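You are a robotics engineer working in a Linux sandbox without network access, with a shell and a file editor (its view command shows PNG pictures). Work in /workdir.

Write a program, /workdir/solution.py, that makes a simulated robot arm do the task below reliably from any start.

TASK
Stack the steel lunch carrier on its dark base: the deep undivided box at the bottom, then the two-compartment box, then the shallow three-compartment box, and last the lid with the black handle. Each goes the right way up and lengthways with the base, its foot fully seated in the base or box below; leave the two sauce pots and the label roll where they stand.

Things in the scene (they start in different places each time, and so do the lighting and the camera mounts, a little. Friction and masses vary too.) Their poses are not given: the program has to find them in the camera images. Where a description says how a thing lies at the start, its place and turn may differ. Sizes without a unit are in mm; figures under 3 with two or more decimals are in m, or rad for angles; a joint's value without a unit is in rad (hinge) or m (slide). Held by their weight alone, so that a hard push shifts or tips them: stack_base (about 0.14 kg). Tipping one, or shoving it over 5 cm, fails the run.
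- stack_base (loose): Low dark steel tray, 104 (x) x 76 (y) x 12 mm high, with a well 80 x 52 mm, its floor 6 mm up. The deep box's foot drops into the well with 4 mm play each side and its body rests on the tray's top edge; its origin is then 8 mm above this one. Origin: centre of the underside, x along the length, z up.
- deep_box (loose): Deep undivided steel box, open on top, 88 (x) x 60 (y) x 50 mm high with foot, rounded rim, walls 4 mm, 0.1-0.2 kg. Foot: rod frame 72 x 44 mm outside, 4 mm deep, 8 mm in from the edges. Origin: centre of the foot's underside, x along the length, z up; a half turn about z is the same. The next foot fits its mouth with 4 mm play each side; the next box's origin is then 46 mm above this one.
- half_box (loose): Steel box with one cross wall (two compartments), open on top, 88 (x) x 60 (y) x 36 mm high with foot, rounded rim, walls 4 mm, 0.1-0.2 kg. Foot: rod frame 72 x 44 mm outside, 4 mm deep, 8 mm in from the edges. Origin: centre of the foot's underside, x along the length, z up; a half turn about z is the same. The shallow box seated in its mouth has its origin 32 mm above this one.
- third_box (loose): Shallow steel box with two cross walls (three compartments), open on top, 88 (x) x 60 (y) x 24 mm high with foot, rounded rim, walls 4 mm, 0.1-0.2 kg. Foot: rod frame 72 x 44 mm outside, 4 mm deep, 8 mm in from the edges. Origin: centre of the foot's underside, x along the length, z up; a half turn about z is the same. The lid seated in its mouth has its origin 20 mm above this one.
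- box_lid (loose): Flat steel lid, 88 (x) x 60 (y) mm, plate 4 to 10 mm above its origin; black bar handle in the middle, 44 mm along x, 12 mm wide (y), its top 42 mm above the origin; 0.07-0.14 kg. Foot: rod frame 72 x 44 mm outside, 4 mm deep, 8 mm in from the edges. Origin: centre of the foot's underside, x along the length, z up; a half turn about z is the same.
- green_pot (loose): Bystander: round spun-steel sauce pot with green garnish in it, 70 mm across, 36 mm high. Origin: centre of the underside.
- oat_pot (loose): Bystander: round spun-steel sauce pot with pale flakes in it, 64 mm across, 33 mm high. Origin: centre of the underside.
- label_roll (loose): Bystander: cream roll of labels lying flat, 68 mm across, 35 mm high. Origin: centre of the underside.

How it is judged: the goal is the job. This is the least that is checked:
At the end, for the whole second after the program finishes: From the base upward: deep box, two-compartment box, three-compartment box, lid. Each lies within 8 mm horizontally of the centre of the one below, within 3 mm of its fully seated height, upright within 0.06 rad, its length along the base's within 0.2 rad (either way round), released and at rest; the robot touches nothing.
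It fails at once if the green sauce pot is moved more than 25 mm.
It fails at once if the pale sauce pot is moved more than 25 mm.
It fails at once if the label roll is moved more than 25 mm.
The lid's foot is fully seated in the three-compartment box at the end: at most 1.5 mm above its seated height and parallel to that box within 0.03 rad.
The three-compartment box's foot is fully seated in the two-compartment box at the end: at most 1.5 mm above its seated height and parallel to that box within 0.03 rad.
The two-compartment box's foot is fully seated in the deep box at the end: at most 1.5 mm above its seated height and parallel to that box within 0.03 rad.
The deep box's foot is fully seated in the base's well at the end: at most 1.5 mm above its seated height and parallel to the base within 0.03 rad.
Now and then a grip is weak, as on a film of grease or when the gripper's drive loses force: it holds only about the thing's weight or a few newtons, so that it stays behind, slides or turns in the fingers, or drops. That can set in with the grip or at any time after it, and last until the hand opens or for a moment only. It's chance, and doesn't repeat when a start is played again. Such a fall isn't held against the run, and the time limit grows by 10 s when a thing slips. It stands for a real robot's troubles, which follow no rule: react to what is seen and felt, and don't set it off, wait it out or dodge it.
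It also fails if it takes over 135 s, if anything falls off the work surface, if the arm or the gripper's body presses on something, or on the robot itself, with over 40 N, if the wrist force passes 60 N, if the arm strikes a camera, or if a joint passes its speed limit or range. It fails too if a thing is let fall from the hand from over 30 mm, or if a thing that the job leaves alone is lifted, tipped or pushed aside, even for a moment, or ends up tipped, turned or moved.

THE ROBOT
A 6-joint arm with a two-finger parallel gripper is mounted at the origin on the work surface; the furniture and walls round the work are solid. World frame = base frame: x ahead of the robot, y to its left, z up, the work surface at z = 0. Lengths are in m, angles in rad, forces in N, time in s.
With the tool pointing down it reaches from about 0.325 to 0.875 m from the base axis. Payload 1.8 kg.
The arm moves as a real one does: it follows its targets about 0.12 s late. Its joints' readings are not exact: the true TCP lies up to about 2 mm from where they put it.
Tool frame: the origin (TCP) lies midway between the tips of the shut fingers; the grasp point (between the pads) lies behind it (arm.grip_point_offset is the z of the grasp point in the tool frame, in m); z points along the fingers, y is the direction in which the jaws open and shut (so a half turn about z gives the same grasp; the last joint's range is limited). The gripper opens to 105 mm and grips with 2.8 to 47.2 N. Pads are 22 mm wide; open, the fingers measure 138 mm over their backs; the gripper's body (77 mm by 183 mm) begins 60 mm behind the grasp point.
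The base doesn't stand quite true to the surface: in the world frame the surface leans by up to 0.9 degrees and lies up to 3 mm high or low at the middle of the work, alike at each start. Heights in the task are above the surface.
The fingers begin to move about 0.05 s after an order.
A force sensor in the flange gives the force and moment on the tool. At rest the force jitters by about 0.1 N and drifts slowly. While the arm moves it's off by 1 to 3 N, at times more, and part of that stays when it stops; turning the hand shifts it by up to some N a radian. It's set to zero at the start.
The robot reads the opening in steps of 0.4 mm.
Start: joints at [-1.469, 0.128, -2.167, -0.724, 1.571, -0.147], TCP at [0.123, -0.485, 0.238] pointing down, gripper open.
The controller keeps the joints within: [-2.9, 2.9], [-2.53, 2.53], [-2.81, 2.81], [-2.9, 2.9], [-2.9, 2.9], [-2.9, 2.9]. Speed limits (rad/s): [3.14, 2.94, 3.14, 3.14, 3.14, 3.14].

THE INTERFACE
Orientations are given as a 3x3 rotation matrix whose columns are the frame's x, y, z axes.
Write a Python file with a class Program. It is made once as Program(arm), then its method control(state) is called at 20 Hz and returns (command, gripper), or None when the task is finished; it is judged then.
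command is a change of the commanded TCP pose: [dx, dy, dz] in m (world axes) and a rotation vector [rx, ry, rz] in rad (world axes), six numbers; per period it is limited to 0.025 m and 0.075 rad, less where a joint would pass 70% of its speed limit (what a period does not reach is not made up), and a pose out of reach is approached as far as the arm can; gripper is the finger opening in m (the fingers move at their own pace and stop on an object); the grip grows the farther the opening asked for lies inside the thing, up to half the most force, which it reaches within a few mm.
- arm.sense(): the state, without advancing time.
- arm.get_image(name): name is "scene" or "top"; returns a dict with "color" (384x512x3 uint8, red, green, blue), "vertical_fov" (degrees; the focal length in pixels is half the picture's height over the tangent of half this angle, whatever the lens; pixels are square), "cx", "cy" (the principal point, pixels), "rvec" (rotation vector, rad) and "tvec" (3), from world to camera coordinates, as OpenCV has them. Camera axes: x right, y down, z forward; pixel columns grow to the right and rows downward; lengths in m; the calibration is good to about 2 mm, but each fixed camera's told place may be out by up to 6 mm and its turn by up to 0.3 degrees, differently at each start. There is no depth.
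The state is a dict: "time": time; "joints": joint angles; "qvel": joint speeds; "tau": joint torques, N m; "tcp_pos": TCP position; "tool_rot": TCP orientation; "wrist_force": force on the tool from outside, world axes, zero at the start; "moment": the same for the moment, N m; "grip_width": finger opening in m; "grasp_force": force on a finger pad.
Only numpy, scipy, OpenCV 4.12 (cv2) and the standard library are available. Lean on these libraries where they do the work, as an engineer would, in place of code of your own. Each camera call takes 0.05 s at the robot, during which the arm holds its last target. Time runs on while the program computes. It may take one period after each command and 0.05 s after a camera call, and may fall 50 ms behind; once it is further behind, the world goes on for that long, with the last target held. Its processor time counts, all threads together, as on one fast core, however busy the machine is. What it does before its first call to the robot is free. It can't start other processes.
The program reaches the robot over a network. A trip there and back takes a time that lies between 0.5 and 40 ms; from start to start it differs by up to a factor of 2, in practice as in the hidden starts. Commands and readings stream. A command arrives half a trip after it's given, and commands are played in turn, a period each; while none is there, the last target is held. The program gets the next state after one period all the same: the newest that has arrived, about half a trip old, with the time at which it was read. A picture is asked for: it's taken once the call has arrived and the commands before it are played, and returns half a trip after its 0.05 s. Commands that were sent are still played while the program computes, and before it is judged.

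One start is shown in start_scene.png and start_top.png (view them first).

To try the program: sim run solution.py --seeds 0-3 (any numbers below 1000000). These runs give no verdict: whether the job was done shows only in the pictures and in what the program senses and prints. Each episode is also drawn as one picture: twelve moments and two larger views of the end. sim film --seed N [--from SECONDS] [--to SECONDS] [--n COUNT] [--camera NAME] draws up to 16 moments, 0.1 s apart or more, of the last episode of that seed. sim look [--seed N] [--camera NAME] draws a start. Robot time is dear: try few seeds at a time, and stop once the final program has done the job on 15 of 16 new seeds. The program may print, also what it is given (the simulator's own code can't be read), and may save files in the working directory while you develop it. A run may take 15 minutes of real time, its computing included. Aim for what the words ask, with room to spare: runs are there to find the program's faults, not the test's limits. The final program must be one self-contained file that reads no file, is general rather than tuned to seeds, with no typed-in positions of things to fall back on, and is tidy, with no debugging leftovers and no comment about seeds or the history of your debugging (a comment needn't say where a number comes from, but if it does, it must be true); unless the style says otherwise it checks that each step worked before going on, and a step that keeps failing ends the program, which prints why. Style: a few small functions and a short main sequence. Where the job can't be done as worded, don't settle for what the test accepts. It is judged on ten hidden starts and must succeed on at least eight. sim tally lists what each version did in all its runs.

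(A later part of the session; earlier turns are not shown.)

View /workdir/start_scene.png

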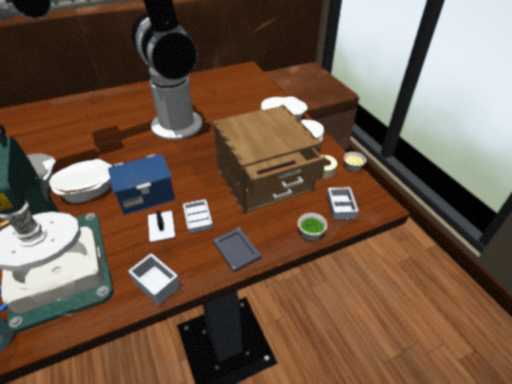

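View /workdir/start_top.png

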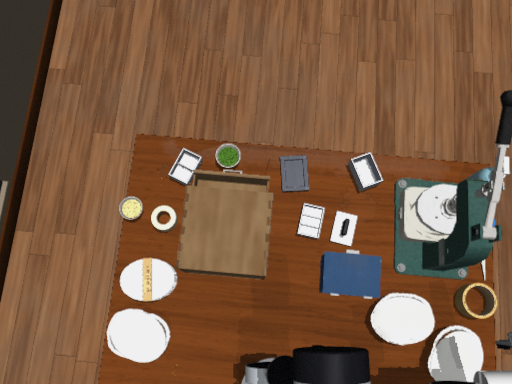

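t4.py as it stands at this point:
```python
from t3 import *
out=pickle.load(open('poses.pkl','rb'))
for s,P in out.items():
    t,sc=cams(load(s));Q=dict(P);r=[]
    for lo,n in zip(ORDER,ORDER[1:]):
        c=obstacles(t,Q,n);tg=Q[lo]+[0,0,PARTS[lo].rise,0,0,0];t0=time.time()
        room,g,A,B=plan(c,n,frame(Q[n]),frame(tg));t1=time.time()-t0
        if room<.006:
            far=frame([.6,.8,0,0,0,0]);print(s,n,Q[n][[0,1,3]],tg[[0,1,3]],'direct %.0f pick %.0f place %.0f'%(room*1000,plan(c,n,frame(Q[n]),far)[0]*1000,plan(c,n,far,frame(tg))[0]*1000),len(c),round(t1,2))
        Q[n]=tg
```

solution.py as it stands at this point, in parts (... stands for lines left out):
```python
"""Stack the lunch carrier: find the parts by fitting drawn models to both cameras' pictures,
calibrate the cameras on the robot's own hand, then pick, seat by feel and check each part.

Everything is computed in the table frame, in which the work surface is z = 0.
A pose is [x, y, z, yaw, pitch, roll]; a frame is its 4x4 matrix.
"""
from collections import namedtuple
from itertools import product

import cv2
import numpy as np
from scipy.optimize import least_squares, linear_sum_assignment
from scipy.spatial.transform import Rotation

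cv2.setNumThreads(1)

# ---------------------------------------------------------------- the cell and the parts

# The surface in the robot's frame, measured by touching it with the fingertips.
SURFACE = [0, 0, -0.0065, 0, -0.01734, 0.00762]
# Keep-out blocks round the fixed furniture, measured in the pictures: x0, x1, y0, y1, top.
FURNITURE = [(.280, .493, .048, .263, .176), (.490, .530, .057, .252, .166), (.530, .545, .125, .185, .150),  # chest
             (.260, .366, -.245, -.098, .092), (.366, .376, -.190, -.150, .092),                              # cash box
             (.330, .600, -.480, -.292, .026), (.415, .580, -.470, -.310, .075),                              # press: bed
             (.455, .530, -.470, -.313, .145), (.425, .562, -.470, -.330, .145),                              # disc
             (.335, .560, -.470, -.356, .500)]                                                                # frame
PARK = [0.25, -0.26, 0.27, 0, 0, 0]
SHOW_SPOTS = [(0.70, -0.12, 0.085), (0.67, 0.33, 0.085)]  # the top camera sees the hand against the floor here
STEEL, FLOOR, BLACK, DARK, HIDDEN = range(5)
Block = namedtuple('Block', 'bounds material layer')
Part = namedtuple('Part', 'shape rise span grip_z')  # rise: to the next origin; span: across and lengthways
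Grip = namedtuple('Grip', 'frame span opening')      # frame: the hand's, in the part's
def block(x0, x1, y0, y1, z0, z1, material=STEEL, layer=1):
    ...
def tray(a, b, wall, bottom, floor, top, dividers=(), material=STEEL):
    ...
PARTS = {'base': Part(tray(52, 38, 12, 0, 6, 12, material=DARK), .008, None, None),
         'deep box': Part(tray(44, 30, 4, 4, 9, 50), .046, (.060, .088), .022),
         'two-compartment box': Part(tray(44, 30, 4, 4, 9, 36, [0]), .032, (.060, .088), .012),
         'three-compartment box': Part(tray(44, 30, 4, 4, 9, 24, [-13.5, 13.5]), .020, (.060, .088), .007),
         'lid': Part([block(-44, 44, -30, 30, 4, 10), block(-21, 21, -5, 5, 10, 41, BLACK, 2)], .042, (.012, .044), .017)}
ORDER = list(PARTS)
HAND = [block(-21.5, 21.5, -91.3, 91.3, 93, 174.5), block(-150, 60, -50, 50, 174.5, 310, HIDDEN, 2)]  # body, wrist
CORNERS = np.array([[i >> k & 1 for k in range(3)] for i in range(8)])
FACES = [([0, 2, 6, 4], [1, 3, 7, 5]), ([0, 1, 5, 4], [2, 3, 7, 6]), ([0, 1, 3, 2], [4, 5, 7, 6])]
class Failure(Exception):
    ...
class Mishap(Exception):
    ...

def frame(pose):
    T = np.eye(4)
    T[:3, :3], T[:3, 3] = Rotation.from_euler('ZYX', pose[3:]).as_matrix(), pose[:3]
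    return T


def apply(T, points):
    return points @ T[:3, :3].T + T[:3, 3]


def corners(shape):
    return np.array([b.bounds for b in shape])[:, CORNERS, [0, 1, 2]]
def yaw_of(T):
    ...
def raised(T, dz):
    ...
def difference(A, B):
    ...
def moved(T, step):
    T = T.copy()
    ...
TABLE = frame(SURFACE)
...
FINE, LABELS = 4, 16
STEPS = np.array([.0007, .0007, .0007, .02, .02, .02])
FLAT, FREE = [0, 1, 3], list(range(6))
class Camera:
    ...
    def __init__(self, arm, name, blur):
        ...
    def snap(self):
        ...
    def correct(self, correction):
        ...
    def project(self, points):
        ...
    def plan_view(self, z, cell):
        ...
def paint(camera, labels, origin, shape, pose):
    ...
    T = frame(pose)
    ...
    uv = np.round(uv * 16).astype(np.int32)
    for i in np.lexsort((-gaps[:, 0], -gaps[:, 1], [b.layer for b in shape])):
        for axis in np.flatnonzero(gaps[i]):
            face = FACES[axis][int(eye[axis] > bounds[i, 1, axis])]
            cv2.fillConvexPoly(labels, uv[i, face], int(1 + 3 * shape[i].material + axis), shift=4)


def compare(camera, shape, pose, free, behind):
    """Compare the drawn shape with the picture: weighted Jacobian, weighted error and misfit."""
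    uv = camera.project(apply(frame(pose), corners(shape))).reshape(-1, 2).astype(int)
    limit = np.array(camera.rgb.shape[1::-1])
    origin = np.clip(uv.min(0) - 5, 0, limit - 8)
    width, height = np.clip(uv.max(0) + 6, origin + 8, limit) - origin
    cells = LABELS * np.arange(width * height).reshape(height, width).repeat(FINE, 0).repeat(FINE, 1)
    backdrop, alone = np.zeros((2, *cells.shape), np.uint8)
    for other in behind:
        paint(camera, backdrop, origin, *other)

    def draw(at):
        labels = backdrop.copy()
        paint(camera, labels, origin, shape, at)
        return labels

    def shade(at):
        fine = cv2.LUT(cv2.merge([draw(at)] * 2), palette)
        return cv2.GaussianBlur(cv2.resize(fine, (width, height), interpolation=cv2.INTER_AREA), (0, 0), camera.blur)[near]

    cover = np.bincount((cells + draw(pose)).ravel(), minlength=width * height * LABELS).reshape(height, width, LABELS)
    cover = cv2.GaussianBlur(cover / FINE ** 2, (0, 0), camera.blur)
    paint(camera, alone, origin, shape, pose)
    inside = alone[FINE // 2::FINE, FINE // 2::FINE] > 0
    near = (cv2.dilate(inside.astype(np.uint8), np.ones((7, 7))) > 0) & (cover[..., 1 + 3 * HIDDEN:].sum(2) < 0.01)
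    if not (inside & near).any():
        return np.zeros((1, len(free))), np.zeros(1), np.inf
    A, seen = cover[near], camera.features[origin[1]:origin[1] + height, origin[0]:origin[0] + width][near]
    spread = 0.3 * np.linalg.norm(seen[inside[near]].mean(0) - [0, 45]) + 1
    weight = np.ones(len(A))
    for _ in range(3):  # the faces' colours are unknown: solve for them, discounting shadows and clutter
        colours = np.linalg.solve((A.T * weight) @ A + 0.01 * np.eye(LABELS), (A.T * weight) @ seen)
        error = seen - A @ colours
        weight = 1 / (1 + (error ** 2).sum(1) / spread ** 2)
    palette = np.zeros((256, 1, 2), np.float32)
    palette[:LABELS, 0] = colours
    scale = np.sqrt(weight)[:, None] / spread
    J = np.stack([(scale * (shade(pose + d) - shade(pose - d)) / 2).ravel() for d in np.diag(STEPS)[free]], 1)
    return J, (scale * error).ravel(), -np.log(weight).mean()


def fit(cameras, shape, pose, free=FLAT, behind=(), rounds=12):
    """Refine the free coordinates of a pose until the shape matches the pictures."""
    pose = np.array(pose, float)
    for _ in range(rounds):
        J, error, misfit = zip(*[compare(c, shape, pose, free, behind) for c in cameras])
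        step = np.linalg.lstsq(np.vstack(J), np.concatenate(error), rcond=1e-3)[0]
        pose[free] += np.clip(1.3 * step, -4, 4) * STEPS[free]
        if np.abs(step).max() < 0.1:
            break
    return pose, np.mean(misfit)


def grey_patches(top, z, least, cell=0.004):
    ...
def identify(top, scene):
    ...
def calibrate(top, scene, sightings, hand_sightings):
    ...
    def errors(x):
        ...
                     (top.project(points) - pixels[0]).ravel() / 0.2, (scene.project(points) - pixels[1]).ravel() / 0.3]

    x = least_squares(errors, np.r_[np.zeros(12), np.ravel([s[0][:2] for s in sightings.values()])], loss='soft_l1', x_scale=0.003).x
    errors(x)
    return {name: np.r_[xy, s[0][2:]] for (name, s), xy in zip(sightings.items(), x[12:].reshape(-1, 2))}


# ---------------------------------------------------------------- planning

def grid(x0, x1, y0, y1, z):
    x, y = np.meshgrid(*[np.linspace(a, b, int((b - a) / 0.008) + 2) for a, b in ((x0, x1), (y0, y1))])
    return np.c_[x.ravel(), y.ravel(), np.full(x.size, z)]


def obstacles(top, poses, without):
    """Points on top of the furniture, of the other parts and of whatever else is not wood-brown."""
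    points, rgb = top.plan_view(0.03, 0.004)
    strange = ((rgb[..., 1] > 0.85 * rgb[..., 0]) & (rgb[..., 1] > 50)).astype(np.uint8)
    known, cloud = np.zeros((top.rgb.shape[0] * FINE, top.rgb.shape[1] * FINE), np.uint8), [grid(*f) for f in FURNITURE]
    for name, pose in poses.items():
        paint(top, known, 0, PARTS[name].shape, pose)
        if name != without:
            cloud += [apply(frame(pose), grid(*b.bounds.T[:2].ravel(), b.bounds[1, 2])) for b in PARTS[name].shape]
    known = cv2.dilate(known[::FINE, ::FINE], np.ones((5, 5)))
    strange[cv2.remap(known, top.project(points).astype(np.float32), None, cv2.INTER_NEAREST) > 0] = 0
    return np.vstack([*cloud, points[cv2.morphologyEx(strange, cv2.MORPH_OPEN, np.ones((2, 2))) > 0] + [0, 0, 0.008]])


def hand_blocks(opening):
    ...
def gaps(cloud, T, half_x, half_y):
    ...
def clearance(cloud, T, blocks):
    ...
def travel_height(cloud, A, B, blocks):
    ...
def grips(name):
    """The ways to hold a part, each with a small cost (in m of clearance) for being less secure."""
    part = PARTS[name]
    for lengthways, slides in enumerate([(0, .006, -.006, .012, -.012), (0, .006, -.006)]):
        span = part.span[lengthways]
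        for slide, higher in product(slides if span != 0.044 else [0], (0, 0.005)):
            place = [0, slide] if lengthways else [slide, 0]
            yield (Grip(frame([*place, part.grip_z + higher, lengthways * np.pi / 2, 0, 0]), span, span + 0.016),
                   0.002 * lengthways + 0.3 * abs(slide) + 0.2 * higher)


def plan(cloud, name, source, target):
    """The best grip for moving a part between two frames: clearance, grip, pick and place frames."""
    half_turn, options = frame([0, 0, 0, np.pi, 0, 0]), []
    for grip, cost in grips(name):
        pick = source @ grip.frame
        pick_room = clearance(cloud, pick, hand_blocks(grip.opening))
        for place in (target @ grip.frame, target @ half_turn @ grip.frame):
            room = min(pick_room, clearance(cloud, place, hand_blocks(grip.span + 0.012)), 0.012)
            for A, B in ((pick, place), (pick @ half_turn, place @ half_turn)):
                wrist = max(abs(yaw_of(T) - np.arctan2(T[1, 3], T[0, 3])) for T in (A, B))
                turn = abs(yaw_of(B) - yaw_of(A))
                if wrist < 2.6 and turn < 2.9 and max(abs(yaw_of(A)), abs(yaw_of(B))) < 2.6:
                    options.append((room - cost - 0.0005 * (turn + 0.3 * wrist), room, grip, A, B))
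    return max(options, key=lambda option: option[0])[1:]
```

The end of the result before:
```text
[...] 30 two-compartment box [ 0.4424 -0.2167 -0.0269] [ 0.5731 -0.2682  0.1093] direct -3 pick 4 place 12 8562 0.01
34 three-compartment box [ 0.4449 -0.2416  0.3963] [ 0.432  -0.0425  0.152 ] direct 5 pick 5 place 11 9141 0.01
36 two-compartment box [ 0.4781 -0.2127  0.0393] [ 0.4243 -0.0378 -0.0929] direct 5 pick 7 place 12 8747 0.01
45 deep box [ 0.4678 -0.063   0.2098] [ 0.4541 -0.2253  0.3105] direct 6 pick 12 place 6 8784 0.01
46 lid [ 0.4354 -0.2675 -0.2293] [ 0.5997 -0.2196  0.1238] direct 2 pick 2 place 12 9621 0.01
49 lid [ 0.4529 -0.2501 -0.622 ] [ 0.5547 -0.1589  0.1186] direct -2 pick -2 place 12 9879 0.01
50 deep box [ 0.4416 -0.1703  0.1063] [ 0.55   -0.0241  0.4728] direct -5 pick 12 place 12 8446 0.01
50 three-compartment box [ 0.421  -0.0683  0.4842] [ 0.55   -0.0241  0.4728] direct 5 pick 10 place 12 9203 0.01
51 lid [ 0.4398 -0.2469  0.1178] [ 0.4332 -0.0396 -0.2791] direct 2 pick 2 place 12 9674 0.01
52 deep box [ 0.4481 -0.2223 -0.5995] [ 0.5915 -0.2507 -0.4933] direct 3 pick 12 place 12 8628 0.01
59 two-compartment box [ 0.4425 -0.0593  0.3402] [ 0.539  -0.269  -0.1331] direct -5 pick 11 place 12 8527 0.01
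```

```bash
cd /workdir; python3 - <<'E'
s=open('solution.py').read()
a=s.index("# Keep-out blocks");b=s.index("PARK =")
s=s[:a]+'''# Keep-out zones round the fixed furniture, measured in the pictures: x0, x1, y0, y1, top.
FURNITURE = [(.280, .493, .048, .263, .176), (.490, .530, .057, .252, .166), (.530, .545, .125, .185, .150),  # chest
             (.260, .364, -.245, -.098, .092), (.364, .375, -.190, -.150, .092),                              # cash box
             (.330, .600, -.480, -.292, .026), (.415, .580, -.470, -.310, .075), (.335, .560, -.470, -.356, .5)]  # press
PRESS_DISC = (.495, -.390, .065, .079, .145)  # centre, half axes, top
'''+s[b:]
s=s.replace('''def obstacles(top''','''def oval(x, y, half_x, half_y, z):
    radius, angle = (a.ravel() for a in np.meshgrid(np.linspace(0, 1, 8), np.linspace(0, 2 * np.pi, 64)))
    return np.c_[x + half_x * radius * np.cos(angle), y + half_y * radius * np.sin(angle), np.full(radius.size, z)]


def obstacles(top''')
s=s.replace('''    known, cloud = np.zeros((top.rgb.shape[0] * FINE, top.rgb.shape[1] * FINE), np.uint8), [grid(*f) for f in FURNITURE]
''','''    known = np.zeros(np.multiply(top.rgb.shape[:2], FINE), np.uint8)
    cloud = [oval(*PRESS_DISC), *[grid(*zone) for zone in FURNITURE]]
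''')
a=s.index("    for lengthways, slides");b=s.index("def plan(")
s=s[:a]+'''    for lengthways, slide, higher in product((0, 1), np.linspace(-0.024, 0.024, 9), (0, 0.006)):
        span, side = part.span[lengthways], part.span[1 - lengthways]
        if abs(slide) < max(side / 2 - 0.009, 0.001):
            place = [0, slide] if lengthways else [slide, 0]
            yield (Grip(frame([*place, part.grip_z + higher, lengthways * np.pi / 2, 0, 0]), span, span + 0.016),
                   0.002 * lengthways + 0.25 * abs(slide) + 0.2 * higher)


'''+s[b:]
s=s.replace("room = min(pick_room, clearance(cloud, place, hand_blocks(grip.span + 0.012)), 0.012)","room = min(pick_room, clearance(cloud, place, hand_blocks(grip.span + RELEASE)), AMPLE)")
s=s.replace("# ---------------------------------------------------------------- planning\n","""# ---------------------------------------------------------------- planning

TIGHT, AMPLE = 0.004, 0.010  # sideways room round the hand
RELEASE = 0.012              # how much the jaws open to let go
Move = namedtuple('Move', 'room grip pick place')

""")
s=s.replace("return max(options, key=lambda option: option[0])[1:]","return Move(*max(options, key=lambda option: option[0])[1:])")
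s=s.replace("The best grip for moving a part between two frames: clearance, grip, pick and place frames.","The best way to move a part from one frame to another with a single grip.")
s=s.replace('''    return J, (scale * error).ravel(), -np.log(weight).mean()''','''    brown = (seen[:, 1] > seen[:, 0] + 5)[inside[near]].mean()
    return J, (scale * error).ravel(), brown - np.log(weight).mean()''')
s=s.replace("def compare(camera, shape, pose, free, behind):","def compare(camera, shape, pose, free, below, above):")
s=s.replace("for other in behind:","for other in below:")
s=s.replace('''        paint(camera, labels, origin, shape, at)
''','''        for other in ((shape, at), *above):
            paint(camera, labels, origin, *other)
''')
s=s.replace("free=FLAT, behind=(), rounds","free=FLAT, below=(), above=(), rounds").replace("free, behind) for","free, below, above) for")
s=s.replace('''# ---------------------------------------------------------------- planning
''','''def search(cameras, name, poses, others):
    """Look everywhere, at any height, for a part that is not where it was."""
    top, shape, found = cameras[0], PARTS[name].shape, []
    for patch in grey_patches(top, 0.02, 0.35) + [poses[name]]:
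        ray = patch[:3] + [0, 0, 0.02] - top.eye
        for z in (0, 0.03, 0.06, 0.09, 0.17):
            start = np.r_[(top.eye + ray * (z + 0.02 - top.eye[2]) / ray[2])[:2], z, patch[3], 0, 0]
            pose, misfit = fit(cameras, shape, start, FREE, rounds=5)
            if all(np.linalg.norm(pose[:2] - poses[other][:2]) > 0.03 or pose[2] > poses[other][2] + 0.006 for other in others):
                found.append((misfit, pose))
    found.sort(key=lambda item: item[0])
    return min((fit(cameras, shape, pose, FREE, rounds=25) for _, pose in found[:4]), key=lambda item: item[1], default=(None, np.inf))


def seat_on(name, pose):
    """The pose of whatever is fully seated on this part."""
    return pose + [0, 0, PARTS[name].rise, 0, 0, 0]


def is_seated(pose, seat):
    """Whether the foot lies within the mouth below, down in it and level."""
    offset = np.linalg.inv(frame(seat)) @ frame(pose)
    foot = apply(offset, np.array([[x, y, 0] for x in (-.036, .036) for y in (-.022, .022)]))
    print('   seat', offset[:3,3].round(4)*1000, np.round(pose[3:]-seat[3:],3))#DBG
    return (np.abs(foot[:, :2]) < [.0405, .0265]).all() and abs(offset[2, 3]) < 0.0025 and offset[2, 2] > np.cos(0.1)


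# ---------------------------------------------------------------- planning
''')
s+='''

def plan_via_table(cloud, name, source, target):
    """A move to a nearby free spot from which another grip reaches the target, or None."""
    spots = np.array(list(product(np.arange(0.42, 0.61, 0.015), np.arange(-0.24, 0.39, 0.015))))
    for x, y in spots[np.argsort(np.linalg.norm(spots - source[:2, 3], axis=1))]:
        nearby = cloud[np.abs(cloud[:, :2] - [x, y]).max(1) < 0.12]
        for yaw in yaw_of(source) + np.radians([0, 30, -30, 60, -60, 90]):
            spot = frame([x, y, 0, yaw, 0, 0])
            if clearance(nearby, spot, [(0.044, 0.030, 0)]) > 1.5 * AMPLE:
                move = plan(cloud, name, source, spot)
                if move.room > TIGHT and plan(cloud, name, spot, target).room >= AMPLE:
                    return move
    return None


# ---------------------------------------------------------------- moving
# The motions are generators that yield one command per control period.

RATE = 20
CRUISE = 0.205                  # fingertip height that clears the chest
FLIP = np.diag([1, -1, -1, 1])  # the hand's frame is the tool's with z up


class Robot:
    def __init__(self, state):
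        self.read(state)
        self.goal, self.jaws, self.held_span = self.hand, 0.105, None

    def read(self, state):
        tool = np.eye(4)
        tool[:3, :3], tool[:3, 3] = state['tool_rot'], state['tcp_pos']
        self.hand = np.linalg.inv(TABLE) @ tool @ FLIP
        self.force, self.width = np.array(state['wrist_force']), state['grip_width']
        self.state=state#DBG

    def step(self, delta=(0,) * 6, trim=0):
        """One period: advance the goal by delta; trim only makes up for the arm's following error."""
        if self.held_span and self.width < self.held_span - 0.005:
            self.held_span = None
            raise Mishap('it slipped out of the fingers')
        self.goal = moved(self.goal, np.asarray(delta, float))
        yield (np.add(delta, trim).reshape(2, 3) @ TABLE[:3, :3].T).ravel()

    def wait(self, seconds):
        for _ in range(round(seconds * RATE)):
            yield from self.step()

    def glide(self, T, speed=0.28):
        """Move smoothly along a straight line; stop on a bump."""
        step, force = difference(self.goal, T), self.force
        length, turn = np.linalg.norm(step[:3]), np.linalg.norm(step[3:])
        periods = int(RATE * max(length / speed, 1.8 * np.sqrt(length), turn / 0.85)) + 1
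        for share in np.diff(-np.cos(np.linspace(0, np.pi, periods + 1))) / 2:
            if np.linalg.norm(self.force - force) > 18 and step[2] < 0.5 * length:
                raise Mishap('the hand bumped into something')
            yield from self.step(share * step)

    def settle(self):
        """Trim away the following error."""
        yield from self.wait(0.2)
        for _ in range(8):
            yield from self.step(trim=0.2 * difference(self.hand, self.goal))

    def travel(self, T, height):
        """Rise to the height and move across to above frame T."""
        if self.goal[2, 3] < height:
            yield from self.glide(raised(self.goal, height - self.goal[2, 3]))
        yield from self.glide(raised(T, max(height - T[2, 3], 0)))

    def feel_down(self, z, speed):
        """Creep down to height z; return the height at which something was touched, or None."""
        rest = self.force[2]
        while self.goal[2, 3] > z:
            if self.force[2] - rest > 3.5:
                touch = self.hand[2, 3]
                yield from self.step([0, 0, speed * 0.1, 0, 0, 0])
                return touch
            yield from self.step([0, 0, -speed / RATE, 0, 0, 0], 0.1 * difference(self.hand, self.goal) * [1, 1, 0, 0, 0, 0])
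        return None

    def descend(self, T, room):
        """Come down to frame T, by feel if the room is tight."""
        if room < TIGHT:
            yield from self.glide(raised(T, max(min(self.goal[2, 3], 0.1) - T[2, 3], 0)))
            yield from self.settle()
            if (yield from self.feel_down(T[2, 3], 0.02)) is not None:
                raise Mishap('there is no room for the hand')
        yield from self.glide(T)
        yield from self.settle()

    def let_go(self, opening):
        self.jaws, self.held_span = opening, None
        yield from self.wait(0.6)

    def park(self):
        yield from self.travel(frame(PARK), CRUISE)
        yield from self.wait(0.2)


def pick(robot, name, move):
    """Straddle the part by feel and grip it."""
    robot.jaws = move.grip.opening
    depth = corners(PARTS[name].shape)[..., 2].max() - move.grip.frame[2, 3]
    yield from robot.travel(move.pick, max(CRUISE, move.pick[2, 3] + depth + 0.02))
    yield from robot.descend(raised(move.pick, depth + 0.004), move.room)
    if (yield from robot.feel_down(move.pick[2, 3] + depth - 0.006, 0.015)) is not None:
        raise Mishap('a finger landed on it')
    yield from robot.descend(move.pick, move.room)
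    robot.jaws = max(move.grip.span - 0.015, 0)
    yield from robot.wait(0.7)
    print('   grip', robot.state['time'], robot.width, robot.state['grasp_force'], move.room, move.grip.frame[:3,3])#DBG
    if abs(robot.width - move.grip.span) > 0.004:
        raise Mishap(f'the jaws shut to {1000 * robot.width:.0f} mm')
    robot.held_span = move.grip.span


def put(robot, move, cloud):
    """Carry the part as low as is safe, lower it until it rests on something, and let go."""
    load = (0.058, 0.058, -move.grip.frame[2, 3])
    yield from robot.travel(move.place, travel_height(cloud, move.pick, move.place, [load, *hand_blocks(move.grip.span)]))
    z = move.place[2, 3]
    yield from robot.descend(raised(move.place, 0.018), move.room)
    touch = yield from robot.feel_down(z + 0.006, 0.012)
    if touch is None:
        touch = yield from robot.feel_down(z - 0.003, 0.006)
    print('   touch', robot.state['time'], touch and round(1000*(touch-z),1), robot.state['grasp_force'], difference(move.place,robot.hand)[:2].round(4))#DBG
    yield from robot.let_go(move.grip.span + RELEASE)


# ---------------------------------------------------------------- the job

ATTEMPTS = 5
MISFIT = 0.45  # above this a model does not match the pictures


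class Program:
    def __init__(self, arm):
        self.robot = Robot(arm.sense())
        self.top, self.scene = self.cameras = Camera(arm, 'top', 0.45), Camera(arm, 'scene', 0.9)
        self.poses = {}
        self.job = self.main()

    def control(self, state):
        self.robot.read(state)
        try:
            return next(self.job), self.robot.jaws
        except (Failure, Mishap) as reason:
            print(f'Stopped: {reason}.')
        except StopIteration:
            print('The carrier is stacked.')
        return None

    def main(self):
        yield from self.survey()
        for level in range(1, len(ORDER)):
            yield from self.stack(level)

    def look(self):
        yield from self.robot.park()
        for camera in self.cameras:
            camera.snap()

    def survey(self):
        """Find the parts, then show the hand to the top camera to calibrate."""
        yield from self.look()
        sightings, hand_sightings = identify(*self.cameras), []
        for x, y, z in SHOW_SPOTS:
            pose = np.array([x, y, z, np.arctan2(y, x), 0, 0])
            yield from self.robot.travel(frame(pose), self.robot.goal[2, 3])
            yield from self.robot.descend(frame(pose), AMPLE)
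            self.top.snap()
            seen, misfit = fit([self.top], HAND, pose, [0, 1])
            print('hand',(seen-pose)[:2],misfit,difference(self.robot.hand,frame(pose)).round(4))#DBG
            if np.linalg.norm(seen - pose) > 0.025:
                raise Failure('the top camera does not see the hand where it is')
            hand_sightings.append((pose[:3], seen[:3]))
        self.poses = calibrate(*self.cameras, sightings, hand_sightings)
        print({k:v[[0,1,3]].round(3).tolist() for k,v in self.poses.items()})#DBG
        yield from self.look()

    def stack(self, level):
        """Get the part of this level seated on the one below."""
        name, lower = ORDER[level], ORDER[level - 1]
        for _ in range(ATTEMPTS):
            cloud = obstacles(self.top, self.poses, name)
            source, target = frame(self.poses[name]), frame(seat_on(lower, self.poses[lower]))
            move = plan(cloud, name, source, target)
            if move.room < TIGHT < plan(cloud, name, source, source).room:
                move = plan_via_table(cloud, name, source, target) or move
            print(name)#DBG
            try:
                yield from pick(self.robot, name, move)
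                yield from put(self.robot, move, cloud)
                self.poses[name] = pose_of(move.place @ np.linalg.inv(move.grip.frame))
            except Mishap as reason:
                print(f'The {name}: {reason}.')
                print(self.robot.state['time'],self.robot.hand[:3,3])#DBG
                yield from self.recover(move)
            yield from self.look()
            if self.review(level):
                return
        raise Failure(f'the {name} is not seated after {ATTEMPTS} attempts')

    def recover(self, move):
        """After a mishap, put back whatever is still held, and open the hand."""
        robot = self.robot
        if robot.held_span:
            with suppress(Mishap):
                yield from robot.travel(move.pick, CRUISE + 0.03)
                yield from robot.descend(raised(move.pick, 0.018), move.room)
                yield from robot.feel_down(move.pick[2, 3] - 0.003, 0.01)
        yield from robot.let_go(move.grip.opening)

    def review(self, level):
        """Update the parts' poses from the pictures; return whether this level's part is seated."""
        self.dump()#DBG
        stack = [(PARTS[n].shape, self.poses[n]) for n in ORDER[:level]]
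        for name in ORDER[level:]:
            pose, misfit = fit(self.cameras, PARTS[name].shape, self.poses[name], FREE, stack if self.poses[name][2] > 0.004 else ())
            if name == ORDER[level] or misfit>.3: print('   see',name,((pose-self.poses[name])[:3]*1000).round(1),round(misfit,2))#DBG
            if misfit > MISFIT:
                pose, misfit = search(self.cameras, name, self.poses, [n for n in ORDER if n != name])
                print('   search',pose,misfit)#DBG
            if misfit > MISFIT:
                raise Failure(f'the {name} cannot be found the right way up')
            if abs(pose[2]) < 0.0025 and np.hypot(*pose[4:]) < 0.1:
                pose = fit(self.cameras, PARTS[name].shape, pose * [1, 1, 0, 1, 0, 0])[0]
            self.poses[name] = pose
        name, lower = ORDER[level], ORDER[level - 1]
        seat = seat_on(lower, self.poses[lower])
        if not is_seated(self.poses[name], seat):
            for i, (shape, pose) in enumerate(stack):  # the stack itself may have been pushed
                above = stack[i + 1:] + [(PARTS[name].shape, self.poses[name])] * int(self.poses[name][2] > 0.004)
                pose[:] = fit(self.cameras, shape, pose, FLAT, stack[:i], above)[0]
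            if not is_seated(self.poses[name], seat_on(lower, self.poses[lower])):
                return False
        self.poses[name] = fit(self.cameras, PARTS[name].shape, np.r_[self.poses[name][:2], seat[2], self.poses[name][3], 0, 0], FLAT, stack)[0]
        return True

    def dump(self):#DBG
        import pickle;self.n=getattr(self,'n',0)+1;self.id=getattr(self,'id','%d'%(1000*self.poses['base'][0])+'_%d'%(1000*self.poses['base'][1]))#DBG
        pickle.dump(([{k:v for k,v in c.__dict__.items() if k not in('arm','features')} for c in self.cameras],self.poses),open(f'data/r{self.id}_{self.n}.pkl','wb'))#DBG
'''
s=s.replace("from itertools","from contextlib import suppress\nfrom itertools")
s=s.replace("def apply(T",'''def pose_of(T):
    return np.r_[T[:3, 3], Rotation.from_matrix(T[:3, :3]).as_euler('ZYX')]


def apply(T''')
open('solution.py','w').write(s)
E
cat >> t4.py <<'E'
E
sed -i 's/len(c),round(t1,2))/end=" ");t0=time.time();m=plan_via_table(c,n,frame(Q[n]),frame(tg)) if room<.004<plan(c,n,frame(Q[n]),frame(Q[n])).room else 0;print(m and m.place[:2,3],time.time()-t0)/' t4.py
OMP_NUM_THREADS=1 python3 t4.py; sim run solution.py --seeds 0-1
```

```text
4 two-compartment box [ 0.4313 -0.2451  0.0466] [ 0.4483 -0.0987 -0.4229] direct -1 pick -1 place 10 0 0.022936344146728516
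17 two-compartment box [ 0.45   -0.2216  0.1241] [ 0.603  -0.0658 -0.1339] direct 3 pick 3 place 10 0 0.023877620697021484
19 two-compartment box [ 0.6087 -0.2029 -0.0978] [ 0.5631  0.3312 -0.4351] direct 3 pick 10 place 10 [ 0.6  -0.21] 0.13709592819213867
26 three-compartment box [ 0.4594 -0.2347 -0.159 ] [ 0.4336 -0.056   0.2099] direct 2 pick 2 place 9 0 0.02519512176513672
30 two-compartment box [ 0.4424 -0.2167 -0.0269] [ 0.5731 -0.2682  0.1093] direct 3 pick 9 place 10 [ 0.45 -0.21] 0.2893636226654053
34 three-compartment box [ 0.4449 -0.2416  0.3963] [ 0.432  -0.0425  0.152 ] direct 5 pick 5 place 10 0 4.0531158447265625e-06
45 deep box [ 0.4678 -0.063   0.2098] [ 0.4541 -0.2253  0.3105] direct 6 pick 10 place 6 0 2.384185791015625e-06
46 lid [ 0.4354 -0.2675 -0.2293] [ 0.5997 -0.2196  0.1238] direct 2 pick 2 place 10 0 0.010375738143920898
49 lid [ 0.4529 -0.2501 -0.622 ] [ 0.5547 -0.1589  0.1186] direct -2 pick -2 place 10 0 0.008785486221313477
50 deep box [ 0.4416 -0.1703  0.1063] [ 0.55   -0.0241  0.4728] direct -5 pick 10 place 10 [ 0.45  -0.165] 0.14394545555114746
50 three-compartment box [ 0.421  -0.0683  0.4842] [ 0.55   -0.0241  0.4728] direct 5 pick 10 place 10 0 3.0994415283203125e-06
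51 lid [ 0.4398 -0.2469  0.1178] [ 0.4332 -0.0396 -0.2791] direct 4 pick 4 place 10 0 2.86102294921875e-06
59 two-compartment box [ 0.4425 -0.0593  0.3402] [ 0.539  -0.269  -0.1331] direct 4 pick 10 place 10 [ 0.435 -0.06 ] 0.1443803310394287
seed 0: ran (66.85 s, 2.07 s of it while the program computed)
  peaks (forces smoothed over 0.04 s; joint_speed as a share of its limit): {'wrist_N': 6.77, 'joint_speed': 0.54}
  printed:
    hand [ 0.00225249 -0.00220417] 0.18639295296905165 [-0.0001  0.0001 -0.0014  0.0012  0.0028  0.0001]
    hand [ 0.0039647  -0.00225129] 0.20760935196065058 [ 0.0003 -0.0005  0.001   0.0011 -0.0012 -0.0013]
    {'base': [0.61, -0.221, -0.49], 'deep box': [0.463, -0.219, 0.202], 'two-compartment box': [0.597, -0.011, -0.51], 'three-compartment box': [0.506, -0.083, -0.395], 'lid': [0.554, 0.393, 0.104]}
    deep box
       grip 18.4667 0.087841 23.54595453478396 0.01 [0.    0.    0.028]
       touch 22.8667 2.9 23.56348056346178 [ 0.0011 -0.0022]
       see deep box [ 0.6 -1.6 -0.5] 0.05
       seat [ 1.3 -1.2 -0.5] [3.15e+00 1.00e-03 3.10e-02]
    two-compartment box
       grip 32.4667 0.059943 23.571998309344053 0.01 [0.    0.    0.012]
       touch 36.1667 5.1 23.569511845707893 [ 0.0019 -0.0018]
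       see two-compartment box [-1.8 -2.1 -0.8] 0.06
       seat [ 0.7  2.7 -0.8] [-3.138e+00  1.000e-03 -2.400e-02]
    three-compartment box
       grip 44.15 0.059943 23.59502037987113 0.01 [0.    0.    0.007]
       touch 47.8 2.5 23.595794811844826 [0.0004 0.0015]
       see three-compartment box [-2.   1.5 -1. ] 0.06
       seat [-2.5  0.4 -1. ] [-0.     0.009 -0.024]
    lid
       grip 57.0333 0.012064 23.585592806339264 0.01 [0.    0.    0.017]
       touch 62.4833 4.2 23.587708175182343 [0.001  0.0011]
       see lid [-2.3  2.2 -0.8] 0.05
       seat [-3.   1.  -0.8] [ 0.005 -0.013  0.013]
    The carrier is stacked.
seed 1: ran (66.11 s, 2.03 s of it while the program computed)
  peaks (forces smoothed over 0.04 s; joint_speed as a share of its limit): {'wrist_N': 7.91, 'joint_speed': 0.68}
  printed:
    hand [-0.00648508  0.00608659] 0.21224942212291575 [-0.0001  0.0001 -0.0014  0.0011  0.0026  0.0001]
    hand [-0.00572439  0.00428352] 0.25966369581007637 [ 0.0004 -0.0005  0.0011  0.0011 -0.0013 -0.0012]
    {'base': [0.575, -0.029, 0.446], 'deep box': [0.451, -0.24, -0.124], 'two-compartment box': [0.561, 0.375, 0.059], 'three-compartment box': [0.473, -0.118, -0.349], 'lid': [0.609, -0.184, -0.281]}
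    deep box
       grip 18.625 0.087841 23.56022315332666 0.007506980868833016 [0.    0.    0.028]
       touch 23.175 2.8 23.565912621561438 [ 0.0021 -0.0014]
       see deep box [-0.   0.8 -0.6] 0.08
       seat [ 0.3  0.7 -0.6] [-3.14  -0.02  -0.053]
    two-compartment box
       grip 32.7833 0.087841 23.57999548316002 0.01 [0.    0.    0.012]
       touch 37.2833 4.5 23.58040239661932 [0.0007 0.002 ]
       see two-compartment box [ 1.4  1.2 -0.6] 0.07
       seat [-1.7 -0.4 -0.6] [3.142 0.02  0.04 ]
    three-compartment box
       grip 46.0833 0.059943 23.590987734496593 0.01 [0.    0.    0.013]
       touch 50.4333 0.5 23.596279621124268 [-0.0001 -0.0014]
       see three-compartment box [-1.  -1.6 -0.6] 0.06
       seat [-1.6 -1.  -0.6] [-0.005  0.008  0.027]
    lid
       grip 58.6 0.012064 23.59411597251892 0.01 [0.    0.    0.017]
       touch 61.8 6.2 23.597041368484497 [0.001  0.0009]
       see lid [-2.3 -0.9 -1.2] 0.08
       seat [-2.4  0.2 -1.2] [-0.01  -0.002  0.003]
    The carrier is stacked.
seed 0 drawn, picture: /workdir/pics/film_68_0.png
seed 1 drawn, picture: /workdir/pics/film_68_1.png
2 run
```

```bash
cd /workdir; cat > mk.py <<'E'
s=open('solution.py').read()
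s+='''
_c=Program.control
def control(self,state):
    import pickle
    r=_c(self,state)
    self.__dict__.setdefault('log',[]).append((state,self.robot.goal,self.robot.hand,r))
    if r is None: pickle.dump(self.log,open('data/log%s.pkl'%getattr(self,'id','x'),'wb'))
    return r
Program.control=control
'''
open('dbg.py','w').write(s)
E
cat > lg.py <<'E'
import sys,pickle
from solution import *
np.set_printoptions(precision=1,suppress=True,linewidth=200,floatmode='fixed')
for st,g,h,r in pickle.load(open(sys.argv[1],'rb'))[::int(sys.argv[4]) if len(sys.argv)>4 else 1]:
    if float(sys.argv[2])<st['time']<float(sys.argv[3]): print('%.2f'%st['time'],g[:3,3]*1000,difference(g,h)*1000,st['wrist_force'],'%.1f %.1f'%(st['grip_width']*1000,st['grasp_force']),r and r[0][:3]*1000)
E
python3 mk.py; sim run dbg.py --seeds 0 | grep touch; python3 lg.py data/log609*.pkl 33.8 37 || ls data | grep log
```

View /workdir/pics/film_68_1.png

```text
       touch 23.0417 2.9 23.563085524365306 [ 0.0011 -0.0022]
       touch 36.4167 5.1 23.56918780133128 [ 0.0017 -0.002 ]
       touch 48.0 2.8 23.596525266766548 [0.0003 0.0016]
       touch 62.8417 3.9 23.595906794071198 [0.0011 0.001 ]
33.82 [ 610.0 -205.3   86.0] [-6.3 57.9  4.4 -1.0 -2.7 -9.1] [-1.9 -1.2 -0.4] 59.9 23.6 [  0.8 -11.7  -0.1]
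33.87 [ 610.6 -214.0   86.0] [-5.8 48.9  4.3 -1.0 -2.6 -9.1] [-3.2 -1.3 -0.7] 59.9 23.6 [ 0.6 -8.7 -0.1]
33.92 [ 611.0 -219.3   86.0] [-5.3 38.1  4.2 -0.9 -2.4 -8.9] [-3.4 -1.3 -0.2] 59.9 23.6 [ 0.4 -5.3 -0.0]
33.97 [ 611.1 -221.1   86.0] [-4.8 26.0  4.0 -0.8 -2.2 -8.5] [-4.0 -1.6 -0.8] 59.9 23.6 [ 0.1 -1.8 -0.0]
34.02 [ 611.1 -221.1   85.0] [-4.3 14.8  4.7 -0.8 -2.0 -8.2] [-4.6 -1.8  0.2] 59.9 23.6 [ 0.0  0.0 -1.0]
34.07 [ 611.1 -221.1   84.0] [-3.8  6.6  5.5 -0.5 -2.0 -7.9] [-4.1 -1.8 -1.6] 59.9 23.6 [ 0.0  0.0 -1.0]
34.12 [ 611.1 -221.1   84.0] [-3.0  1.6  5.5 -0.4 -2.6 -7.4] [-4.0 -1.7 -1.0] 59.9 23.6 [0.0 0.0 0.0]
34.17 [ 611.1 -221.1   84.0] [-2.2 -0.6  5.3 -0.5 -3.6 -6.2] [-4.2 -1.4 -1.3] 59.9 23.6 [0.0 0.0 0.0]
34.22 [ 611.1 -221.1   84.0] [-1.6 -1.1  4.7 -0.3 -3.8 -4.6] [-4.3 -0.7 -1.5] 59.9 23.6 [0.0 0.0 0.0]
34.27 [ 611.1 -221.1   84.0] [-1.3 -1.2  4.0  0.1 -3.4 -3.7] [-3.9 -0.7 -1.3] 59.9 23.6 [0.0 0.0 0.0]
34.32 [ 611.1 -221.1   84.0] [-1.1 -1.3  3.7  0.3 -3.2 -3.2] [-4.0 -0.7 -1.7] 59.9 23.6 [ 0.2  0.3 -0.7]
34.37 [ 611.1 -221.1   84.0] [-0.9 -1.4  3.6  0.2 -3.4 -3.0] [-3.8 -0.9 -1.0] 59.9 23.6 [ 0.2  0.3 -0.7]
34.42 [ 611.1 -221.1   84.0] [-0.7 -1.6  3.7 -0.0 -3.8 -2.9] [-4.2 -0.9 -1.1] 59.9 23.6 [ 0.1  0.3 -0.7]
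34.47 [ 611.1 -221.1   84.0] [-0.4 -1.7  3.6 -0.2 -4.0 -2.9] [-3.9 -0.7 -1.1] 59.9 23.6 [ 0.1  0.3 -0.7]
34.52 [ 611.1 -221.1   84.0] [-0.2 -1.8  3.2 -0.0 -3.8 -2.9] [-3.9 -0.6 -0.7] 59.9 23.6 [ 0.0  0.4 -0.6]
34.57 [ 611.1 -221.1   84.0] [-0.1 -1.8  2.4  0.3 -3.0 -2.9] [-4.4 -0.7 -0.7] 59.9 23.6 [ 0.0  0.4 -0.5]
34.62 [ 611.1 -221.1   84.0] [-0.2 -1.8  1.4  0.9 -1.9 -2.9] [-4.2 -0.6 -1.0] 59.9 23.6 [ 0.0  0.4 -0.3]
34.67 [ 611.1 -221.1   84.0] [-0.4 -1.8  0.5  1.6 -0.6 -3.0] [-3.9 -0.4 -0.5] 59.9 23.6 [ 0.1  0.4 -0.1]
34.72 [ 611.1 -221.1   83.4] [-0.5 -1.7  0.2  2.1  0.5 -3.0] [-4.0 -0.7 -0.7] 59.9 23.6 [ 0.1  0.2 -0.6]
34.77 [ 611.1 -221.1   82.8] [-0.7 -1.6  0.2  2.6  1.3 -3.0] [-3.9 -0.6 -1.1] 59.9 23.6 [ 0.1  0.2 -0.6]
34.82 [ 611.1 -221.1   82.2] [-0.8 -1.6  0.4  2.8  1.8 -3.0] [-4.1 -0.9 -0.8] 59.9 23.6 [ 0.1  0.2 -0.6]
34.87 [ 611.1 -221.1   81.6] [-0.7 -1.1  0.6  3.1  2.3 -2.2] [-4.1 -0.7 -0.9] 59.9 23.6 [ 0.1  0.1 -0.6]
34.92 [ 611.1 -221.1   81.0] [-0.6 -0.2  0.7  3.4  3.1 -1.0] [-4.0 -0.7 -1.1] 59.9 23.6 [ 0.1  0.0 -0.6]
34.97 [ 611.1 -221.1   80.4] [-0.6  0.5  0.6  3.2  4.5  0.3] [-4.0 -1.2 -1.4] 59.9 23.6 [ 0.1 -0.0 -0.6]
35.02 [ 611.1 -221.1   79.8] [-0.2  1.0  0.7  2.6  3.9  1.5] [-4.0 -0.9 -1.5] 59.9 23.6 [ 0.0 -0.1 -0.6]
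35.07 [ 611.1 -221.1   79.2] [0.2 1.4 0.9 1.8 2.9 2.3] [-4.0 -0.9 -1.3] 59.9 23.6 [-0.0 -0.1 -0.6]
35.12 [ 611.1 -221.1   78.6] [0.5 1.7 0.9 1.4 2.5 3.0] [-3.7 -1.0 -1.2] 59.9 23.6 [-0.0 -0.2 -0.6]
35.17 [ 611.1 -221.1   78.0] [0.6 1.8 1.0 1.1 2.2 3.3] [-4.2 -0.8 -1.3] 59.9 23.6 [-0.1 -0.2 -0.6]
35.22 [ 611.1 -221.1   77.4] [0.7 1.8 1.0 0.8 2.0 3.5] [-4.3 -0.9 -1.2] 59.9 23.6 [-0.1 -0.2 -0.6]
35.27 [ 611.1 -221.1   76.8] [0.8 1.7 1.1 0.5 1.7 3.5] [-4.2 -1.2 -0.9] 59.9 23.6 [-0.1 -0.2 -0.6]
35.32 [ 611.1 -221.1   76.2] [0.9 1.7 1.1 0.3 1.4 3.5] [-4.3 -0.9 -1.0] 59.9 23.6 [-0.1 -0.2 -0.6]
35.37 [ 611.1 -221.1   75.6] [0.9 1.6 1.2 0.1 1.2 3.5] [-3.9 -0.8 -0.8] 59.9 23.6 [-0.1 -0.2 -0.6]
35.42 [ 611.1 -221.1   75.0] [ 1.0  1.6  1.3 -0.1  0.9  3.5] [-4.2 -1.1 -1.1] 59.9 23.6 [-0.1 -0.2 -0.6]
35.47 [ 611.1 -221.1   74.4] [ 1.1  1.5  1.4 -0.3  0.7  3.5] [-4.5 -1.3 -0.9] 59.9 23.6 [-0.1 -0.1 -0.6]
35.52 [ 611.1 -221.1   73.8] [ 1.1  1.4  1.5 -0.4  0.4  3.5] [-4.1 -1.0 -1.0] 59.9 23.6 [-0.1 -0.1 -0.6]
35.57 [ 611.1 -221.1   73.2] [ 1.2  1.4  1.5 -0.6  0.2  3.5] [-4.1 -1.2 -0.9] 59.9 23.6 [-0.1 -0.1 -0.6]
35.62 [ 611.1 -221.1   72.6] [ 1.2  1.4  1.6 -0.7 -0.0  3.5] [-4.2 -0.9 -1.0] 59.9 23.6 [-0.1 -0.1 -0.6]
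35.67 [ 611.1 -221.1   72.0] [ 1.3  1.3  1.7 -0.8 -0.3  3.5] [-4.0 -0.9 -0.8] 59.9 23.6 [-0.1 -0.1 -0.6]
35.72 [ 611.1 -221.1   71.7] [ 1.4  1.3  1.5 -1.0 -0.5  3.5] [-4.3 -0.8 -1.0] 59.9 23.6 [-0.1 -0.1 -0.3]
35.77 [ 611.1 -221.1   71.4] [ 1.4  1.2  1.3 -1.1 -0.8  3.5] [-4.1 -1.0 -1.0] 59.9 23.6 [-0.1 -0.1 -0.3]
35.82 [ 611.1 -221.1   71.1] [ 1.5  1.2  1.1 -1.2 -1.0  3.5] [-4.5 -0.8 -1.0] 59.9 23.6 [-0.1 -0.1 -0.3]
35.87 [ 611.1 -221.1   70.8] [ 1.5  1.2  1.0 -1.3 -1.1  4.4] [-4.3 -0.7 -0.9] 59.9 23.6 [-0.1 -0.1 -0.3]
35.92 [ 611.1 -221.1   70.5] [ 1.6  1.2  1.0 -1.4 -1.4  4.9] [-4.4 -0.8 -0.7] 59.9 23.6 [-0.2 -0.1 -0.3]
35.97 [ 611.1 -221.1   70.2] [ 1.6  1.1  1.1 -1.6 -1.7  5.3] [-4.2 -0.9 -0.6] 59.9 23.6 [-0.2 -0.1 -0.3]
36.02 [ 611.1 -221.1   69.9] [ 1.8  1.0  1.4 -1.9 -2.3  5.8] [-4.4 -1.0 -0.2] 59.9 23.6 [-0.2 -0.1 -0.3]
36.07 [ 611.1 -221.1   69.6] [ 1.9  1.0  1.6 -2.2 -2.9  6.2] [-4.1 -0.6  0.0] 59.9 23.6 [-0.2 -0.1 -0.3]
36.12 [ 611.1 -221.1   69.3] [ 2.0  0.9  1.9 -2.5 -3.5  6.6] [-4.4 -0.8  0.5] 59.9 23.6 [-0.2 -0.1 -0.3]
36.17 [ 611.1 -221.1   69.0] [ 2.2  0.8  2.2 -2.8 -4.1  6.9] [-4.3 -0.6  1.0] 59.9 23.6 [-0.2 -0.1 -0.3]
36.22 [ 611.1 -221.1   68.7] [ 2.2  0.4  2.4 -3.1 -4.8  6.6] [-4.1 -0.3  1.1] 59.9 23.6 [-0.2 -0.0 -0.3]
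36.27 [ 611.1 -221.1   68.4] [ 2.1 -0.4  2.7 -3.5 -5.6  5.8] [-4.3 -0.1  1.7] 59.9 23.6 [-0.2  0.0 -0.3]
36.32 [ 611.1 -221.1   68.1] [ 2.0 -1.1  3.0 -3.8 -6.3  5.0] [-4.0  0.0  2.3] 59.9 23.6 [-0.2  0.1 -0.3]
36.37 [ 611.1 -221.1   68.7] [ 1.9 -1.7  2.4 -4.1 -7.0  4.3] [-3.6 -0.1  3.8] 59.9 23.6 [-0.0 -0.0  0.6]
36.42 [ 611.1 -221.1   68.7] [ 1.7 -2.0  2.3 -4.5 -8.0  3.8] [-3.3  0.9  7.0] 59.9 23.6 [0.0 0.0 0.0]
36.47 [ 611.1 -221.1   68.7] [ 1.5 -2.2  2.3 -4.8 -8.7  3.5] [-2.8  0.5  8.1] 59.9 23.6 [0.0 0.0 0.0]
36.52 [ 611.1 -221.1   68.7] [ 1.0 -2.3  1.9 -4.8 -7.6  3.3] [-3.6 -0.9 -0.5] 61.1 0.0 [0.0 0.0 0.0]
36.57 [ 611.1 -221.1   68.7] [ 0.2 -2.1  1.3 -4.2 -6.2  2.9] [-3.8 -0.7  0.9] 67.1 0.0 [0.0 0.0 0.0]
36.62 [ 611.1 -221.1   68.7] [-0.4 -2.0  0.8 -3.6 -5.1  2.7] [-4.2 -0.5  0.5] 70.5 0.0 [0.0 0.0 0.0]
36.67 [ 611.1 -221.1   68.7] [-0.7 -1.9  0.6 -3.3 -4.4  2.5] [-4.2 -0.7 -0.1] 71.3 0.0 [0.0 0.0 0.0]
36.72 [ 611.1 -221.1   68.7] [-0.9 -1.9  0.4 -3.2 -4.1  2.4] [-4.2 -0.7  0.1] 71.6 0.0 [0.0 0.0 0.0]
36.77 [ 611.1 -221.1   68.7] [-1.0 -1.9  0.4 -3.0 -3.9  2.4] [-4.1 -0.9  0.1] 72.0 0.0 [0.0 0.0 0.0]
36.82 [ 611.1 -221.1   68.7] [-1.1 -1.8  0.3 -2.9 -3.7  2.4] [-3.9 -0.9  0.2] 72.0 0.0 [0.0 0.0 0.0]
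36.87 [ 611.1 -221.1   68.7] [-1.2 -1.8  0.2 -2.9 -3.6  2.3] [-4.1 -0.8  0.2] 72.0 0.0 [0.0 0.0 0.0]
36.92 [ 611.1 -221.1   68.7] [-1.2 -1.8  0.2 -2.8 -3.4  2.3] [-3.7 -0.6  0.3] 72.0 0.0 [0.0 0.0 0.0]
36.97 [ 611.1 -221.1   68.7] [-1.3 -1.8  0.2 -2.8 -3.4  2.9] [-3.9 -0.7  0.2] 72.0 0.0 [0.0 0.0 0.0]
```

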